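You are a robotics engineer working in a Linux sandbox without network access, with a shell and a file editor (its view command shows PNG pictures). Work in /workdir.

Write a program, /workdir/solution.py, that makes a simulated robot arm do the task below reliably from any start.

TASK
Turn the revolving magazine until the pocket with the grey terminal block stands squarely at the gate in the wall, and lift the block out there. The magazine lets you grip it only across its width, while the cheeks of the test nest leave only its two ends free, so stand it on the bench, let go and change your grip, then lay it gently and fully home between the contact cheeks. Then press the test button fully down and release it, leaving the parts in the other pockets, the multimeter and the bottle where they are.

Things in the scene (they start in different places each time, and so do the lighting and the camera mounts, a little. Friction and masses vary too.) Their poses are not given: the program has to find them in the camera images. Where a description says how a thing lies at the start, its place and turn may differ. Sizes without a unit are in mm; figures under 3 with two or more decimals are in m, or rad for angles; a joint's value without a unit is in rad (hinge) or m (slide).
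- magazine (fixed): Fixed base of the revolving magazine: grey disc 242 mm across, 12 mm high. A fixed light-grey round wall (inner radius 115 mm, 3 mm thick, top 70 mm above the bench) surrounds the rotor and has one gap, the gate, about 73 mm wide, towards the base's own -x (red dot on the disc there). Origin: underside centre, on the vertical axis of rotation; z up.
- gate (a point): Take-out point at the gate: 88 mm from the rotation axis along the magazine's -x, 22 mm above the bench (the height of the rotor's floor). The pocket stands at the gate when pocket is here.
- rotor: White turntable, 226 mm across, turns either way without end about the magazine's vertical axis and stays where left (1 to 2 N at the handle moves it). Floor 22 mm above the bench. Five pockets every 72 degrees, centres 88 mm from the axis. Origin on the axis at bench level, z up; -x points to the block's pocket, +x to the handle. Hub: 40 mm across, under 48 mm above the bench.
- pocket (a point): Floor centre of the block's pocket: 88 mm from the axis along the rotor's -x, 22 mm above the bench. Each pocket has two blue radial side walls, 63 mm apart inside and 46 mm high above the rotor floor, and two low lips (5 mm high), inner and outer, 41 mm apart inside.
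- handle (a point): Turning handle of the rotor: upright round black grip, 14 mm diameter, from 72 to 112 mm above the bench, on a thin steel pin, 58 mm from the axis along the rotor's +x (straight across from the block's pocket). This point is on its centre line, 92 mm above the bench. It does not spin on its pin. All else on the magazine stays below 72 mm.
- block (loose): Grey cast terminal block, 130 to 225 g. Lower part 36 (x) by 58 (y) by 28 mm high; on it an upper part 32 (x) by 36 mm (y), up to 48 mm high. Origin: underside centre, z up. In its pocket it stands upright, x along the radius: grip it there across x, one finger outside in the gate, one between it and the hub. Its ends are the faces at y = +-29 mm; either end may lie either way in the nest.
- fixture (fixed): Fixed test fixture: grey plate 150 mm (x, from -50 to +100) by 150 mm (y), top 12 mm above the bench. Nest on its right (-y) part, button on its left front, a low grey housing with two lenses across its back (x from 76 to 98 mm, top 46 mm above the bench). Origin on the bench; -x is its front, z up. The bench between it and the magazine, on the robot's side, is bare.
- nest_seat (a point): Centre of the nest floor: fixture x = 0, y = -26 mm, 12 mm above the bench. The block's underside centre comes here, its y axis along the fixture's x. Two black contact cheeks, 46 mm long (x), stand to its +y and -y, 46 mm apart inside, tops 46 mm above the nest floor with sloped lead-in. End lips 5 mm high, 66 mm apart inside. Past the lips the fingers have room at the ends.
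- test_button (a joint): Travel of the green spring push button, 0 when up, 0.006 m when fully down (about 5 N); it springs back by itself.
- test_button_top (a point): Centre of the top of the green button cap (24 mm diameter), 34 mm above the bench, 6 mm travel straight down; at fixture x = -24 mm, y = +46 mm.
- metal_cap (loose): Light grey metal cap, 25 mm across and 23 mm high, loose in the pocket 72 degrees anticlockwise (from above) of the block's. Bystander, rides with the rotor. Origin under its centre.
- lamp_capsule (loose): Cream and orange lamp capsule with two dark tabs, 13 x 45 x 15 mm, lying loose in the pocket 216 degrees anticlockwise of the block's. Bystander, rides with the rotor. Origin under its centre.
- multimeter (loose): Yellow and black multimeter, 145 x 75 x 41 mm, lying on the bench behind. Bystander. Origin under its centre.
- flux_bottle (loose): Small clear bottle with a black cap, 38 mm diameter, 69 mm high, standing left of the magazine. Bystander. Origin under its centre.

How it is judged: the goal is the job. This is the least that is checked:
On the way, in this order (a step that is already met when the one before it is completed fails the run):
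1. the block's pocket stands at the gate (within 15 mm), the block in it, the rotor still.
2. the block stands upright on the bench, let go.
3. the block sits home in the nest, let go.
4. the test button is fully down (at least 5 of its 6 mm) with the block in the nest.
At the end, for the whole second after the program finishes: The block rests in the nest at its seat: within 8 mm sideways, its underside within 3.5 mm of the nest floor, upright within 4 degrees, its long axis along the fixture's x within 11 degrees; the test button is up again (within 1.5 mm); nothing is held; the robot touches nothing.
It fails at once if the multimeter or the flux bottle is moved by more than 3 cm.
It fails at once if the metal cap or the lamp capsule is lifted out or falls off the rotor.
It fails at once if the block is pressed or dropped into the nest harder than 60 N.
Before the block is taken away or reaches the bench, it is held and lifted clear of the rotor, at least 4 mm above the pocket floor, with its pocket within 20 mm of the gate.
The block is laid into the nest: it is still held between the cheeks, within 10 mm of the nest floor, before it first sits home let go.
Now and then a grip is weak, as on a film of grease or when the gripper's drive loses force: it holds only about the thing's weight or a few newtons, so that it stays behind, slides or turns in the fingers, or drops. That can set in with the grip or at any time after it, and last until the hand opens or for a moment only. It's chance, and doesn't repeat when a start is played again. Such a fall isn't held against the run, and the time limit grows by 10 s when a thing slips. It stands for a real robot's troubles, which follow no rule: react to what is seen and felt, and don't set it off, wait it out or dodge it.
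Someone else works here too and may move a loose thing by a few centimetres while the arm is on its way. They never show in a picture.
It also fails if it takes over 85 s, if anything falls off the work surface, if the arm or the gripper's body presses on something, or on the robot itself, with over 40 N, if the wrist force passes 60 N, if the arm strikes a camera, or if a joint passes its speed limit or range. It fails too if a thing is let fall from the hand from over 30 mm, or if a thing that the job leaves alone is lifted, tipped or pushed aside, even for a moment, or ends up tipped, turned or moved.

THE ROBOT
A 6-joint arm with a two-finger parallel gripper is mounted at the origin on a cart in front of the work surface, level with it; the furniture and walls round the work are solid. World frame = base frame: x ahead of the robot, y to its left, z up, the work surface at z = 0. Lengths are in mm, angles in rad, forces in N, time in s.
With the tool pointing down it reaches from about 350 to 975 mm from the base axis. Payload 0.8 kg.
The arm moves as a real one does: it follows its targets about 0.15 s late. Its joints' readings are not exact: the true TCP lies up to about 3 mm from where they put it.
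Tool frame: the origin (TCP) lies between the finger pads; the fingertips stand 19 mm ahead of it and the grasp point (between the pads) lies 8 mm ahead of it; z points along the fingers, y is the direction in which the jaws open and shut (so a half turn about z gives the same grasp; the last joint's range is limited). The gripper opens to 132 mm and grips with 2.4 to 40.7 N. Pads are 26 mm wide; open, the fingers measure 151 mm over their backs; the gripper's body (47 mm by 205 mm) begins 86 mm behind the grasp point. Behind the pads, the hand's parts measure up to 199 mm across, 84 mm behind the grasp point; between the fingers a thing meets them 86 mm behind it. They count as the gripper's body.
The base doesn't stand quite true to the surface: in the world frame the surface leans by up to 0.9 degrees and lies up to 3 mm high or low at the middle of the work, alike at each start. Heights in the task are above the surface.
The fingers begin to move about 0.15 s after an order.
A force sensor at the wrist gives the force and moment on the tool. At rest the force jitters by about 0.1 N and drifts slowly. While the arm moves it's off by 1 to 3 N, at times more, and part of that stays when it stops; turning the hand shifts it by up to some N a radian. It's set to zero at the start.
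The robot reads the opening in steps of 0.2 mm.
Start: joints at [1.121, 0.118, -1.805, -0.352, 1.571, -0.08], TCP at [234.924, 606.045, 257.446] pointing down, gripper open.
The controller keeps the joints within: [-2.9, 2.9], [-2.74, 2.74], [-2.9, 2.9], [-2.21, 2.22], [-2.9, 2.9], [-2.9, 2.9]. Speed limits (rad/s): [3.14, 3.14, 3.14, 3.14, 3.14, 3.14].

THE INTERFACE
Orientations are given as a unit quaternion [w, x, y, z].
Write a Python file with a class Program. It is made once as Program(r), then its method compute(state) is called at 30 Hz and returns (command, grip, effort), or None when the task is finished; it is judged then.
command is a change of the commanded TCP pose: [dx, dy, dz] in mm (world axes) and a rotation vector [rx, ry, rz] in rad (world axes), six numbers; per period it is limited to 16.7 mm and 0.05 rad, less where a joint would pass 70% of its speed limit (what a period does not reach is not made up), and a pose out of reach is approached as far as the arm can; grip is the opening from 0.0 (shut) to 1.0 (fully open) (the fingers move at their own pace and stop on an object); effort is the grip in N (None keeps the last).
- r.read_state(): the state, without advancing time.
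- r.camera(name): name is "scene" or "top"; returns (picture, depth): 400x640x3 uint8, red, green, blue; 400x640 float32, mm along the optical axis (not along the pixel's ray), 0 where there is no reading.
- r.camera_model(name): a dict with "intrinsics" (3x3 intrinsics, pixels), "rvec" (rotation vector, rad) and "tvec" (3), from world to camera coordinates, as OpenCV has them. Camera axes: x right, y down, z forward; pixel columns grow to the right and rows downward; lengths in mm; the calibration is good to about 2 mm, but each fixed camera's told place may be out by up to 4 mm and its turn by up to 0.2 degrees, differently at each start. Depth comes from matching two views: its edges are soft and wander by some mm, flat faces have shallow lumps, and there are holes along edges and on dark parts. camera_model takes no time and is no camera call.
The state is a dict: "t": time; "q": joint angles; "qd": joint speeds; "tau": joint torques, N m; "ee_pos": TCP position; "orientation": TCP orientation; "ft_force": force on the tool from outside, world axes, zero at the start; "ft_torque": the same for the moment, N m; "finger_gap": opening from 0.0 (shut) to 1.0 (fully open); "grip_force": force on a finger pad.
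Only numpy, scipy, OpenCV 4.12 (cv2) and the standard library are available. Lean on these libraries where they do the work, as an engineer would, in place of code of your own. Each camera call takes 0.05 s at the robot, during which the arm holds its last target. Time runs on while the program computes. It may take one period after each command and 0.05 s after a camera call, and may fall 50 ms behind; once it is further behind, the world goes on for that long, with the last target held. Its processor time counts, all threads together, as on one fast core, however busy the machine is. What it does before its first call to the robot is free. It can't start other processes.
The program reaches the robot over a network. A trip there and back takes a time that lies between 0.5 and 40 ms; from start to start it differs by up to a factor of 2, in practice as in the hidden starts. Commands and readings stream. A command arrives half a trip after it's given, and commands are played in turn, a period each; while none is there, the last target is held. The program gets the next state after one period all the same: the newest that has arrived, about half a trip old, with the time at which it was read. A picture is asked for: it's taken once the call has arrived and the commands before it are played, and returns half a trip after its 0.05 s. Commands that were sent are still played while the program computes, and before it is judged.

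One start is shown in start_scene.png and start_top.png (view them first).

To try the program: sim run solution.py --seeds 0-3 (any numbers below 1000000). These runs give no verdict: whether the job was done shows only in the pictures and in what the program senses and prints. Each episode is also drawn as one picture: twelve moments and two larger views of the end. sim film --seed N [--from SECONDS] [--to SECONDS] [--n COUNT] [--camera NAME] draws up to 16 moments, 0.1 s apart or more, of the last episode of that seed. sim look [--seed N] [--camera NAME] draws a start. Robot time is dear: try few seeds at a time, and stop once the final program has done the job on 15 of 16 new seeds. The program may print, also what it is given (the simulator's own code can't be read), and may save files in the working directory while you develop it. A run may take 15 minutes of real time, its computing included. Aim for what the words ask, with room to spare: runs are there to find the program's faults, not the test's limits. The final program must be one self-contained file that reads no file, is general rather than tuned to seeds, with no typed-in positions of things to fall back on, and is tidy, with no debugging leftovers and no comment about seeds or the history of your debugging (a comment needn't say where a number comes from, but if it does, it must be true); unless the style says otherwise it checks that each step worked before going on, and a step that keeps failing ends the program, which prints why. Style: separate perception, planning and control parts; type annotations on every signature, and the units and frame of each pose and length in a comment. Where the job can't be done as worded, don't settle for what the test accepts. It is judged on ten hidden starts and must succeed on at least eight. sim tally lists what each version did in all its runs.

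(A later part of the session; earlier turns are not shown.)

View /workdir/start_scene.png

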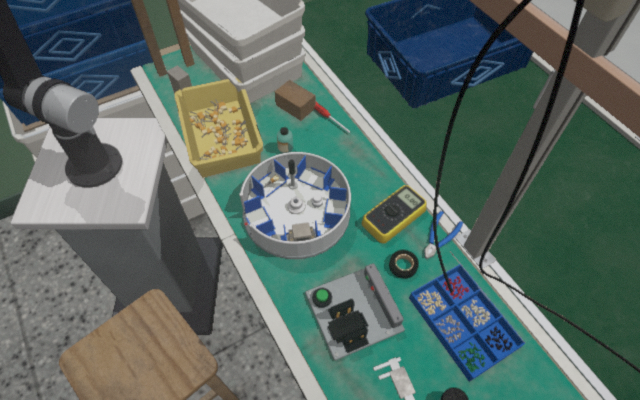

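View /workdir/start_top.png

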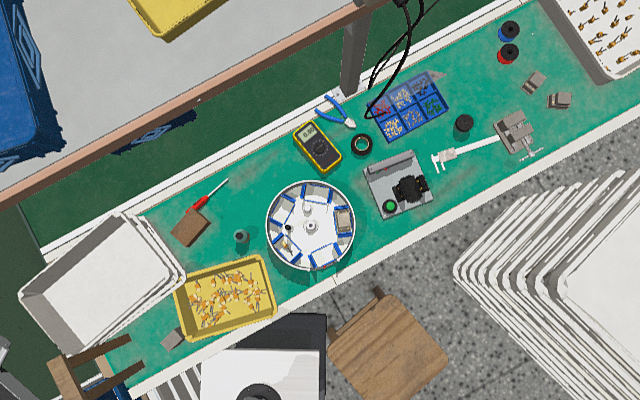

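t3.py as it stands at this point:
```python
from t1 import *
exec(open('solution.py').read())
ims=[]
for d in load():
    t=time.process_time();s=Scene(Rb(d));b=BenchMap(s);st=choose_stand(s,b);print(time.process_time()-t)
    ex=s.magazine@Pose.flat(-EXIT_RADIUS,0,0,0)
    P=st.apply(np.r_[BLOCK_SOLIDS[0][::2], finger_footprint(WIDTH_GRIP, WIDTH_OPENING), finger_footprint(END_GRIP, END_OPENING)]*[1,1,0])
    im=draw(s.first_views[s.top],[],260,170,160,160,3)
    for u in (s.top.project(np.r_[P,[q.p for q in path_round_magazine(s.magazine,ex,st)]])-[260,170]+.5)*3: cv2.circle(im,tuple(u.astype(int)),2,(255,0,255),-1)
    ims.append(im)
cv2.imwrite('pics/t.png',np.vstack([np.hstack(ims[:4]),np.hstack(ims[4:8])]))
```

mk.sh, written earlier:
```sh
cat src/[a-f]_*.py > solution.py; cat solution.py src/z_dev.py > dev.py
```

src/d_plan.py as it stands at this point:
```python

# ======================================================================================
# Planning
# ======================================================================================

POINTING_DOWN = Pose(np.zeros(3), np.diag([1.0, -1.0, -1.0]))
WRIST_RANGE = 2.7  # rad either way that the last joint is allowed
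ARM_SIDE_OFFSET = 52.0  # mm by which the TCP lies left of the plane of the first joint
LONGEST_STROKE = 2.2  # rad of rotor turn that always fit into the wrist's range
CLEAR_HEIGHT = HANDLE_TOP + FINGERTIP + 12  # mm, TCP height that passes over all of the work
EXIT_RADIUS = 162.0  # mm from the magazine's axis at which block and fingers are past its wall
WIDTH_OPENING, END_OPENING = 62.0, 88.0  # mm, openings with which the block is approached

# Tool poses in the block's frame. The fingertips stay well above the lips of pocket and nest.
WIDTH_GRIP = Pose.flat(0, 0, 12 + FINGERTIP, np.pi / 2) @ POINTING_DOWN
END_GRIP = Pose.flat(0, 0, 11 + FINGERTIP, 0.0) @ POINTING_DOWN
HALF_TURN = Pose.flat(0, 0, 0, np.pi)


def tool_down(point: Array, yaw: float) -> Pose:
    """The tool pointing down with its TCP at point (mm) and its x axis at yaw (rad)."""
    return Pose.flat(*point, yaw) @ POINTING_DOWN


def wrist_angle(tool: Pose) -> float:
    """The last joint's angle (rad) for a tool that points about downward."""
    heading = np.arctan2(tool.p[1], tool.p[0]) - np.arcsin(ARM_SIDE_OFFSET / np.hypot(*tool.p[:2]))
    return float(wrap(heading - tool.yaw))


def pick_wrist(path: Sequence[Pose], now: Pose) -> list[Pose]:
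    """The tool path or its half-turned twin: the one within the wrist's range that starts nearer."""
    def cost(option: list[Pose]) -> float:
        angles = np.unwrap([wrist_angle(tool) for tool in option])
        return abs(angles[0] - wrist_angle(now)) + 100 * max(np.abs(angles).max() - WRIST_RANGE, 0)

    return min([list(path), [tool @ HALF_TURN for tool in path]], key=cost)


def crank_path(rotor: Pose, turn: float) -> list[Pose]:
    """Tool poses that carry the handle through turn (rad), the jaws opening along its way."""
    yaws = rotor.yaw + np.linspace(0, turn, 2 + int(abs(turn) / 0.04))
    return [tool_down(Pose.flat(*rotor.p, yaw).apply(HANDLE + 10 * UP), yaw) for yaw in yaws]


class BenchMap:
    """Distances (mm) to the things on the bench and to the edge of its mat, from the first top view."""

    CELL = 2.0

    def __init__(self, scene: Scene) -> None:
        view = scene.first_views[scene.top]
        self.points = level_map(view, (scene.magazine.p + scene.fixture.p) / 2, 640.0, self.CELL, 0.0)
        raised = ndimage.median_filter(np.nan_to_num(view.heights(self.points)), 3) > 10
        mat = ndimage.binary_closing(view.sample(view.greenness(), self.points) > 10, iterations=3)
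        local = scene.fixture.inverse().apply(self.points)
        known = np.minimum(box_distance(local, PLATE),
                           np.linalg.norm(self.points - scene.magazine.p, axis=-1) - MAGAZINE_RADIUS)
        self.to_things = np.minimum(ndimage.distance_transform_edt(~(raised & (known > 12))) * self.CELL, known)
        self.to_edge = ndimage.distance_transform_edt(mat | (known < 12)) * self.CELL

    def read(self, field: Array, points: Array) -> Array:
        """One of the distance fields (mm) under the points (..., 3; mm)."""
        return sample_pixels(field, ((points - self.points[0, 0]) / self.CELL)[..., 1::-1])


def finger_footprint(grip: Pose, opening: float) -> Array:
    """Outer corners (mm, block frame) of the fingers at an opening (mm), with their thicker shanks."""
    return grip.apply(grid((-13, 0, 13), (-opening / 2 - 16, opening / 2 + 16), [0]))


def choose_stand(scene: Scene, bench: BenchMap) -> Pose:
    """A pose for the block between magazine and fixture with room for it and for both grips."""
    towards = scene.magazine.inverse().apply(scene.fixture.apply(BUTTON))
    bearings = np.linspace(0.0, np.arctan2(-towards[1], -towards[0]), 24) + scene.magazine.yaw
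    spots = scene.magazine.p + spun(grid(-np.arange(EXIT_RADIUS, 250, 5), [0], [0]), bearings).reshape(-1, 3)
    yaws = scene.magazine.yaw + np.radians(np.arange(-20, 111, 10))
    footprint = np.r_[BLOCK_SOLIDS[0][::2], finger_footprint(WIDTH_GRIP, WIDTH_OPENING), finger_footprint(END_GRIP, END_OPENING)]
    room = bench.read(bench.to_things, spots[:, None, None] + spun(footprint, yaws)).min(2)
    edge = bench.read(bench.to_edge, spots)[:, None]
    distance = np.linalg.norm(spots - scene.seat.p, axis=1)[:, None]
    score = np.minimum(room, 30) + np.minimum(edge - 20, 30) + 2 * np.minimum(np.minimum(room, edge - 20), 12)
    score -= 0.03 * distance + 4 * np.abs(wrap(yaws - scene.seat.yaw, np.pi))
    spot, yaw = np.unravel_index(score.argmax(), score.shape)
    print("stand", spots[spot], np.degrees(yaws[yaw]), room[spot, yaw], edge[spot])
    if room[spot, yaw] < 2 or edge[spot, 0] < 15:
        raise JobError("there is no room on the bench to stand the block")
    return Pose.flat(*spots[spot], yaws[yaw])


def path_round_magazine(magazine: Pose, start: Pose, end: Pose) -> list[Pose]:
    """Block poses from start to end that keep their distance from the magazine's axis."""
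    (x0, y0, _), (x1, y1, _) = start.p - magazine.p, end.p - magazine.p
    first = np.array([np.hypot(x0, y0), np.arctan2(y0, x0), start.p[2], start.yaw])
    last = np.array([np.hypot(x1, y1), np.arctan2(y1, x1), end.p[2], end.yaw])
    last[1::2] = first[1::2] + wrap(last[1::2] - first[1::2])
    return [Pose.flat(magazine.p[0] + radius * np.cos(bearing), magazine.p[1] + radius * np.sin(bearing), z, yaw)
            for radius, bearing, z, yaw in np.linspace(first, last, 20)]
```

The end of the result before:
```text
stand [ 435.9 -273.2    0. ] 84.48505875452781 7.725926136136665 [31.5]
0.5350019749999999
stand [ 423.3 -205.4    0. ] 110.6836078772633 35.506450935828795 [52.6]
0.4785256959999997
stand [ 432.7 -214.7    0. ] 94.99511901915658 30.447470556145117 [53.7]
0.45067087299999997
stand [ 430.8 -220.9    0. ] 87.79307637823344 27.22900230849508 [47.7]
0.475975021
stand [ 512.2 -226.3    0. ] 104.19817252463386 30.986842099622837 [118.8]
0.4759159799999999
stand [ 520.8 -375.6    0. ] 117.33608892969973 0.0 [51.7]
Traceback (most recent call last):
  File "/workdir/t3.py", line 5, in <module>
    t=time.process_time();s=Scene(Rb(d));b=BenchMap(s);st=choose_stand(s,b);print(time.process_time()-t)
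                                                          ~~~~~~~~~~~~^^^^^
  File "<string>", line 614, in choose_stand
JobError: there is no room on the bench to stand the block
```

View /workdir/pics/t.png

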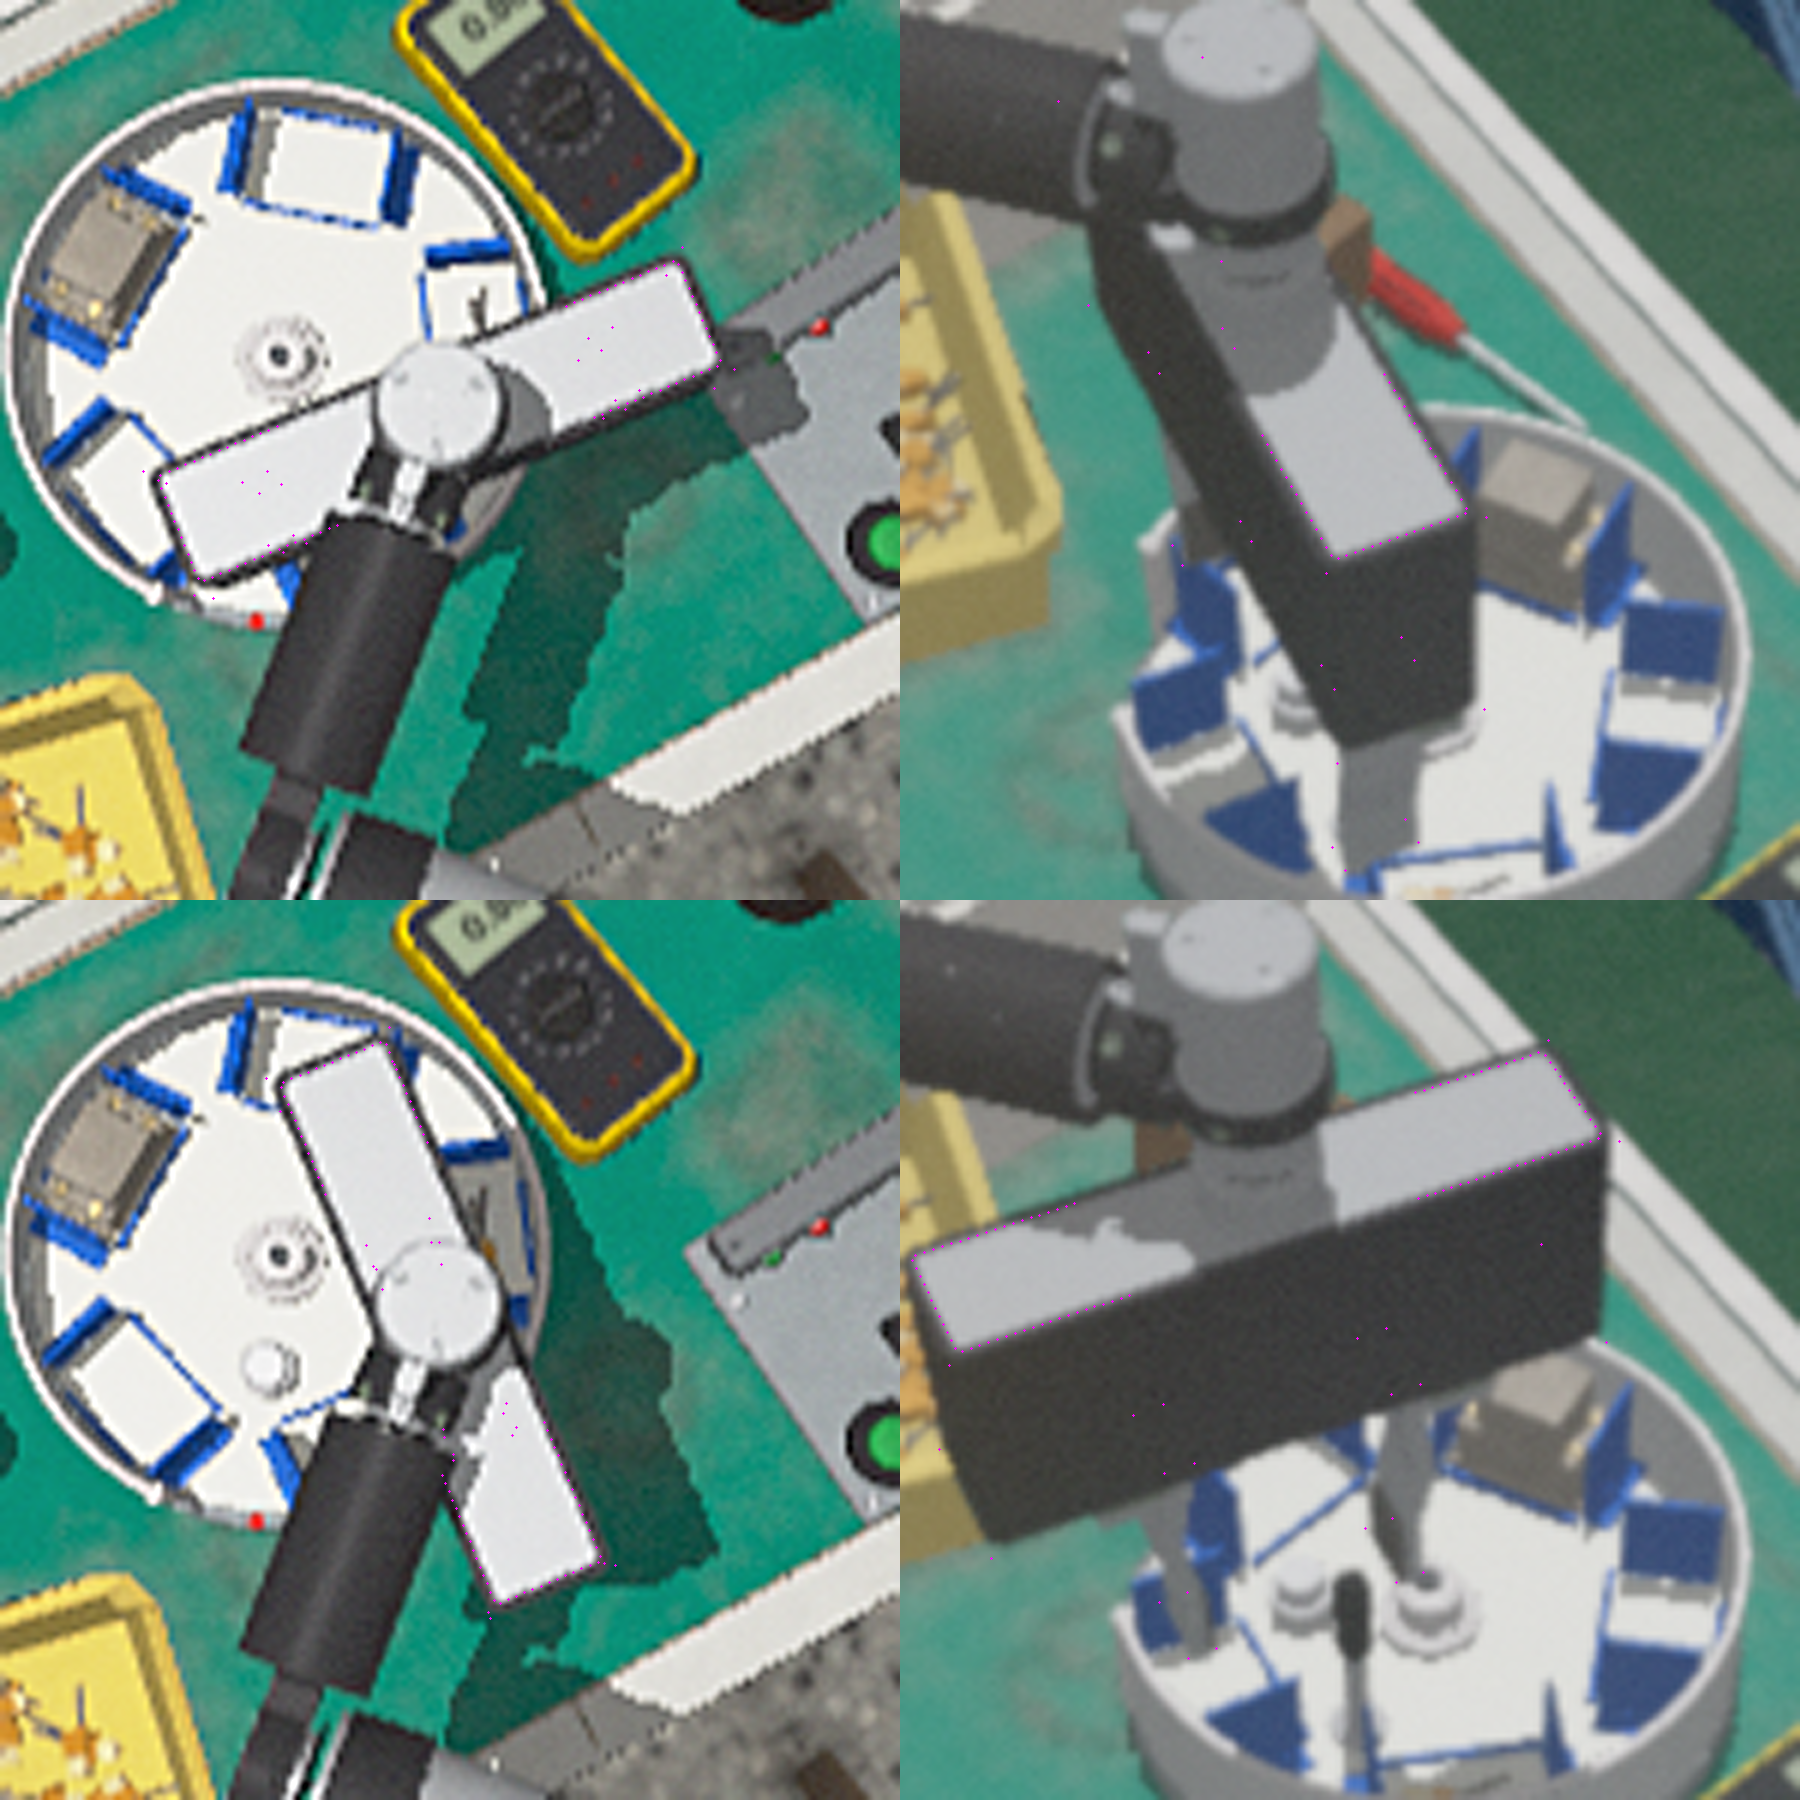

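```bash
cd /workdir; sed -i 's/box_distance(local, PLATE)/box_distance(local, PLATE * [1, 1, 100] - 600 * UP)/' src/d_plan.py; sh mk.sh; python3 t3.py
```

View /workdir/pics/t.png

```text
stand [ 435.9 -273.2    0. ] 84.48505875452781 7.725926136136665 [31.5]
0.40790729800000003
stand [ 423.3 -205.4    0. ] 110.6836078772633 35.506450935828795 [52.6]
0.447416821
stand [ 432.7 -214.7    0. ] 94.99511901915658 30.447470556145117 [53.7]
0.3935348649999999
stand [ 430.8 -220.9    0. ] 87.79307637823344 27.22900230849508 [47.7]
0.4071228090000001
stand [ 512.2 -226.3    0. ] 104.19817252463386 30.986842099622837 [118.8]
0.3886673209999998
stand [ 446.5 -297.3    0. ] 107.33608892969973 11.342718627457451 [27.2]
0.39024522400000006
stand [ 411.1 -188.8    0. ] 106.89860045439517 32.66327843984192 [53.5]
0.40077150900000014
stand [ 504.  -249.1    0. ] 112.24242789631292 30.829938431545422 [98.6]
0.39560814400000055
```

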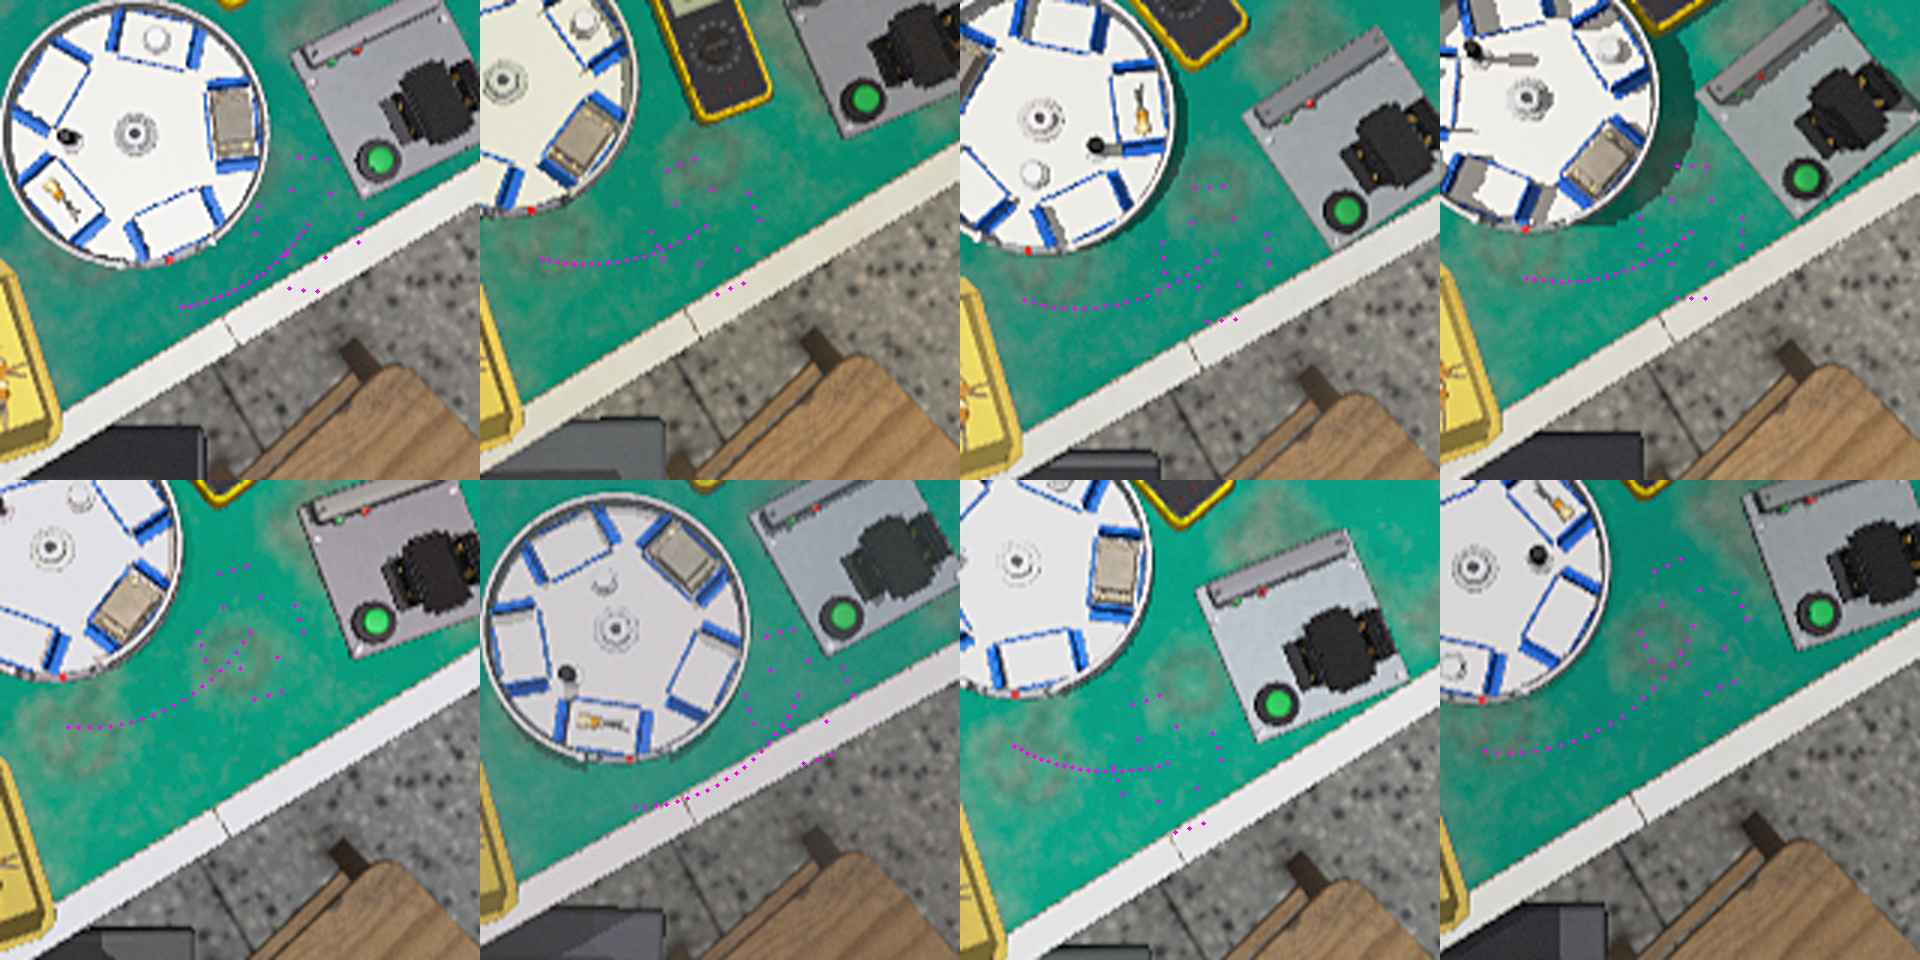

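```bash
cd /workdir; time sim run dev.py --seeds 0-1
```

```text
seed 0: ran (17.26 s, 0.1 s of it while the program computed)
  peaks (forces smoothed over 0.04 s; joint_speed as a share of its limit): {'wrist_N': 5.1, 'joint_speed': 0.43}
  printed:
    TAG 142.932
    stand [ 432.69 -214.64    0.  ] 94.99320215666145 30.447243752923384 [53.73]
    3.9 hand [5.19 0.91 4.5 ]
    3.9 turn 113.79320215666134
    9.8 err -5.088887490341627e-14
    12.9 err -1.0177774980683254e-13
    15.0 grip 35.73595284872298
    Stopped at 15.9 s: the opening went from 35.7 to 31.9 mm
seed 1: stopped at 39.24 s: the program stopped with an error, or used up its computing time (39.24 s, 0.12 s of it while the program computed)
  peaks (forces smoothed over 0.04 s; joint_speed as a share of its limit): {'wrist_N': 17.59, 'joint_speed': 0.52}
  printed:
    Traceback (most recent call last):
      File "/workdir/dev.py", line 915, in compute
        pickle.dump((s.log, s.rr.pics, {n: s.rr.camera_model(n) for n in ('top', 'scene')}), open('data/r%s.pkl' % s.tag, 'wb'))
        ~~~~~~~~~~~^^^^^^^^^^^^^^^^^^^^^^^^^^^^^^^^^^^^^^^^^^^^^^^^^^^^^^^^^^^^^^^^^^^^^^^^^^^^^^^^^^^^^^^^^^^^^^^^^^^^^^^^^^^^^
    OSError: [Errno 27] File too large
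    TAG 150.445
    stand [ 423.27 -205.43    0.  ] 110.67287292461835 36.05007594497574 [52.56]
    3.9 hand [-0.82  4.39  0.75]
    3.9 turn -41.7271270753817
    9.4 err 1.5999999999999515
    12.6 err 1.1999999999998998
    14.7 grip 35.73595284872298
    20.0 touch 0.5321770861230775
    23.1 hand [ 0.   -0.56 -0.08]
    bench 0.8571428571428571 424 0.5495283018867925 [ 2.51 -2.3   0.  ] -0.015314869732320213
    25.5 grip 57.72730844793713
    31.9 touch 1.4362096175361003
    37.2 button -4.349052192276581
seed 0 drawn, picture: /workdir/pics/film_12_0.png
seed 1 drawn, picture: /workdir/pics/film_12_1.png
2 run

real	1m8.351s
user	0m0.024s
sys	0m0.011s
```

```bash
cd /workdir; ls -la data; cat > lg.py <<'E'
import pickle,sys,numpy as np
np.set_printoptions(precision=1,suppress=True,linewidth=200,floatmode='fixed')
log=pickle.load(open('data/r%s.pkl'%sys.argv[1],'rb'))[0]
a,b=float(sys.argv[2]),float(sys.argv[3]);k=int(sys.argv[4]) if len(sys.argv)>4 else 1
for st,p,g,o,_ in [l for l in log if a<=l[0]['t']<=b][::k]: print('%.2f'%st['t'],p,g-p,'F',st['ft_force'],'M',st['ft_torque']*100,'o %.0f gap %.1f gf %.1f'%(o,st['finger_gap']*132,st['grip_force']))
E
python3 lg.py 142.932 14.2 16
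```

View /workdir/pics/film_12_1.png

```text
total 206104
drwxr-xr-x 2 agent agent     4096 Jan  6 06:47 .
drwxr-xr-x 5 agent agent     4096 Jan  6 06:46 ..
-rw-r--r-- 1 agent agent 10996259 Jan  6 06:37 ex1.pkl
-rw-r--r-- 1 agent agent 14338571 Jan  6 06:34 g1799217240802852600.pkl
-rw-r--r-- 1 agent agent 14338571 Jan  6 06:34 g1799217240841655938.pkl
-rw-r--r-- 1 agent agent 14338571 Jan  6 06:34 g1799217240907613089.pkl
-rw-r--r-- 1 agent agent 14338571 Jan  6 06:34 g1799217240949060696.pkl
-rw-r--r-- 1 agent agent 14338571 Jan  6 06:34 g1799217253162062428.pkl
-rw-r--r-- 1 agent agent 14338571 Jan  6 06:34 g1799217253180002860.pkl
-rw-r--r-- 1 agent agent 14338571 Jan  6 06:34 g1799217253279458868.pkl
-rw-r--r-- 1 agent agent 14338571 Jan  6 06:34 g1799217254523187104.pkl
-rw-r--r-- 1 agent agent 18214313 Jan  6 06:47 r142.932.pkl
-rw-r--r-- 1 agent agent 67108864 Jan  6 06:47 r150.445.pkl
14.21 [463.9 -50.0  65.0] [ -0.1   0.2 -11.2] F [ 0.0 -3.9  0.1] M [-14.2   2.8  -3.9] o 62 gap 62.0 gf 0.0
14.24 [463.8 -50.0  62.3] [ 0.0  0.2 -9.0] F [-0.5 -4.3 -0.2] M [-15.1   2.3  -3.7] o 62 gap 62.0 gf 0.0
14.28 [463.6 -49.9  59.8] [ 0.2  0.1 -6.8] F [-0.4 -4.6 -0.4] M [-14.2   1.6  -3.9] o 62 gap 62.0 gf 0.0
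14.31 [463.5 -49.9  57.7] [ 0.3  0.1 -4.7] F [-0.6 -3.6  0.1] M [-14.2   3.0  -4.0] o 62 gap 62.0 gf 0.0
14.34 [463.4 -49.9  56.0] [ 0.4  0.1 -3.0] F [-0.4 -4.2 -0.2] M [-15.0   1.9  -4.0] o 62 gap 62.0 gf 0.0
14.38 [463.4 -49.9  54.9] [ 0.4  0.1 -1.9] F [-0.3 -4.5  0.1] M [-15.3   2.5  -3.3] o 62 gap 62.0 gf 0.0
14.41 [463.5 -49.9  54.2] [ 0.3  0.1 -1.2] F [ 0.1 -4.5 -0.1] M [-15.0   0.2  -3.9] o 62 gap 62.0 gf 0.0
14.44 [463.7 -49.9  53.8] [ 0.1  0.1 -0.8] F [-0.2 -4.2 -0.4] M [-15.7   1.6  -4.5] o 62 gap 62.0 gf 0.0
14.47 [463.9 -49.9  53.6] [-0.1  0.1 -0.6] F [-0.2 -4.3  0.1] M [-15.1   1.4  -3.3] o 62 gap 62.0 gf 0.0
14.51 [464.0 -50.0  53.5] [-0.2  0.2 -0.5] F [-0.3 -4.2  0.5] M [-15.1   1.8  -3.3] o 62 gap 62.0 gf 0.0
14.54 [464.1 -50.0  53.5] [-0.3  0.2 -0.5] F [-0.4 -4.3  0.1] M [-15.2   2.7  -3.7] o 0 gap 62.0 gf 0.0
14.57 [464.1 -50.0  53.4] [-0.3  0.2 -0.4] F [-0.4 -4.3  0.2] M [-15.1   1.6  -4.1] o 0 gap 62.0 gf 0.0
14.61 [464.1 -50.0  53.4] [-0.3  0.2 -0.4] F [-0.4 -4.4  0.1] M [-15.4   1.9  -4.4] o 0 gap 62.0 gf 0.0
14.64 [464.1 -50.0  53.3] [-0.3  0.2 -0.3] F [-0.4 -4.5 -0.1] M [-16.0   2.6  -4.6] o 0 gap 62.0 gf 0.0
14.68 [464.0 -50.0  53.3] [-0.2  0.2 -0.3] F [-0.3 -4.2 -0.1] M [-14.9   1.6  -4.1] o 0 gap 62.0 gf 0.0
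14.71 [464.0 -50.0  53.3] [-0.2  0.2 -0.3] F [-0.4 -4.2 -0.1] M [-15.3   2.2  -4.6] o 0 gap 62.0 gf 0.0
14.74 [464.0 -50.0  53.3] [-0.2  0.2 -0.3] F [-0.4 -4.3 -0.2] M [-14.9   2.0  -3.9] o 0 gap 59.6 gf 0.0
14.78 [464.0 -50.0  53.2] [-0.2  0.2 -0.2] F [-0.3 -4.2 -0.0] M [-14.9   2.0  -4.5] o 0 gap 55.0 gf 0.0
14.81 [464.0 -50.0  53.2] [-0.2  0.2 -0.2] F [-0.2 -4.1  0.1] M [-14.7   2.0  -3.0] o 0 gap 49.3 gf 0.0
14.84 [463.9 -49.9  53.2] [-0.1  0.2 -0.2] F [-0.4 -4.3 -0.1] M [-15.5   1.7  -3.5] o 0 gap 42.9 gf 0.0
14.88 [463.8 -50.0  53.1] [-0.0  0.2 -0.1] F [-2.7 -3.5  2.0] M [-9.0 41.1 -5.7] o 0 gap 36.4 gf 0.8
14.91 [463.8 -50.1  53.1] [ 0.0  0.3 -0.1] F [-0.2 -4.4 -0.2] M [-14.6   0.2  -3.3] o 0 gap 35.7 gf 32.0
14.94 [463.8 -50.1  53.1] [ 0.0  0.3 -0.1] F [-0.4 -4.3  0.2] M [-13.3  10.1  -3.5] o 0 gap 35.7 gf 32.0
14.97 [463.8 -50.1  53.1] [ 0.0  0.3 -0.1] F [-0.3 -4.1  0.2] M [-13.0   6.3  -3.2] o 0 gap 35.7 gf 32.0
15.01 [463.8 -50.1  53.1] [ 0.0  0.3 -0.1] F [-0.5 -4.2  0.3] M [-13.7   8.8  -4.1] o 0 gap 35.7 gf 32.0
15.04 [463.8 -50.1  53.1] [0.0 0.3 0.1] F [-0.5 -4.2  0.2] M [-13.9   7.3  -4.1] o 0 gap 35.7 gf 32.0
15.07 [463.8 -50.1  53.1] [0.0 0.3 0.5] F [-0.4 -4.2  0.3] M [-13.5   7.9  -3.9] o 0 gap 35.7 gf 32.0
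15.11 [463.8 -50.0  53.1] [-0.0  0.3  1.3] F [-0.2 -4.1  0.1] M [-13.5   4.6  -4.8] o 0 gap 35.7 gf 13.5
15.14 [463.8 -50.0  53.1] [-0.0  0.3  2.6] F [-0.4 -4.1 -0.0] M [-14.2   4.4  -3.9] o 0 gap 35.9 gf 6.2
15.18 [463.8 -50.0  53.1] [-0.0  0.3  4.3] F [-0.3 -4.1  0.1] M [-14.1   3.9  -5.1] o 0 gap 35.9 gf 5.1
15.21 [463.8 -50.0  53.1] [-0.0  0.3  6.3] F [-0.3 -4.2 -0.0] M [-14.6   2.9  -3.6] o 0 gap 35.9 gf 4.9
15.24 [463.8 -50.0  53.1] [-0.0  0.3  8.5] F [ 0.1 -4.1  0.0] M [-16.3  -2.8  -4.2] o 0 gap 35.9 gf 4.9
15.28 [463.6 -50.0  53.1] [ 0.2  0.2 10.5] F [ 0.6 -4.3 -0.4] M [-16.9  -9.7  -4.0] o 0 gap 35.9 gf 4.8
15.31 [462.7 -49.9  53.2] [ 1.1  0.1 12.1] F [-0.1 -4.5 -0.9] M [-17.6 -10.5  -4.9] o 0 gap 35.9 gf 4.8
15.34 [461.5 -49.6  53.5] [ 2.3 -0.2 13.0] F [-0.7 -4.3 -1.6] M [-15.0  -2.0  -4.7] o 0 gap 35.9 gf 4.8
15.38 [461.0 -49.2  54.6] [ 2.8 -0.6 12.8] F [ 0.1 -4.9 -0.6] M [-17.3  -8.6  -3.9] o 0 gap 35.9 gf 4.8
15.41 [461.1 -48.9  56.5] [ 2.7 -0.9 11.3] F [-0.5 -4.4 -0.1] M [-13.7   4.3  -4.1] o 0 gap 35.9 gf 4.8
15.44 [461.0 -48.9  58.4] [ 2.8 -0.9  9.6] F [ 0.1 -4.2  0.1] M [-16.7  -4.9  -4.0] o 0 gap 35.9 gf 4.8
15.47 [461.0 -48.6  60.0] [ 2.8 -1.2  8.0] F [ 0.3 -4.5  0.0] M [-18.4 -16.8  -4.3] o 0 gap 35.9 gf 4.8
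15.51 [461.0 -48.1  61.4] [ 2.8 -1.7  6.6] F [ 0.7 -4.5 -0.3] M [-18.7 -18.4  -4.0] o 0 gap 35.9 gf 4.8
15.54 [460.9 -47.7  62.4] [ 2.9 -2.1  5.6] F [ 0.3 -4.7 -0.5] M [-18.4 -16.2  -3.2] o 0 gap 35.7 gf 4.8
15.57 [460.9 -47.5  63.2] [ 2.9 -2.3  4.8] F [ 0.6 -4.7 -0.2] M [-16.6 -17.2  -3.7] o 0 gap 35.7 gf 4.8
15.61 [461.0 -47.6  63.9] [ 2.8 -2.2  4.1] F [ 0.9 -4.1 -0.3] M [-13.6 -12.6  -2.9] o 0 gap 35.7 gf 4.8
15.64 [461.0 -47.8  64.4] [ 2.8 -2.0  3.6] F [ 1.1 -4.1 -0.7] M [-11.7 -10.4  -3.6] o 0 gap 35.7 gf 4.8
15.68 [461.0 -48.0  64.7] [ 2.8 -1.8  3.3] F [ 0.6 -3.8 -0.6] M [-10.8  -3.7  -2.4] o 0 gap 35.7 gf 4.8
15.71 [461.0 -48.2  64.9] [ 2.8 -1.6  3.1] F [ 0.4 -3.5 -0.1] M [-9.2 -0.9 -2.9] o 0 gap 35.7 gf 4.8
15.74 [461.0 -48.3  65.1] [ 2.8 -1.5  2.9] F [ 0.2 -3.6 -0.3] M [-9.3  3.8 -3.8] o 0 gap 35.7 gf 4.8
15.78 [461.1 -48.6  65.3] [ 2.7 -1.2  2.7] F [-0.4 -3.5 -0.8] M [-9.8  6.9 -2.6] o 0 gap 35.7 gf 4.8
15.81 [461.3 -48.8  65.6] [ 2.5 -1.0  2.4] F [-0.7 -3.8 -0.6] M [-11.7   8.9  -3.7] o 0 gap 35.7 gf 4.8
15.84 [461.6 -49.1  65.9] [ 2.2 -0.7  2.1] F [-0.8 -3.8 -0.6] M [-13.1   8.5  -3.9] o 0 gap 35.7 gf 4.8
15.88 [462.0 -49.3  66.2] [ 1.8 -0.5  1.8] F [-0.7 -3.8 -0.5] M [-12.3   8.4  -3.1] o 0 gap 35.5 gf 4.8
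15.91 [462.3 -49.4  66.6] [ 1.5 -0.4  1.4] F [ 1.0 -3.9 -1.9] M [-19.0 -22.7  -3.9] o 0 gap 34.7 gf 4.0
15.94 [463.3 -49.8  67.7] [ 0.5 -0.0  0.3] F [-0.1 -3.8 -0.4] M [-14.5  -5.5  -3.8] o 0 gap 31.9 gf 3.4
```

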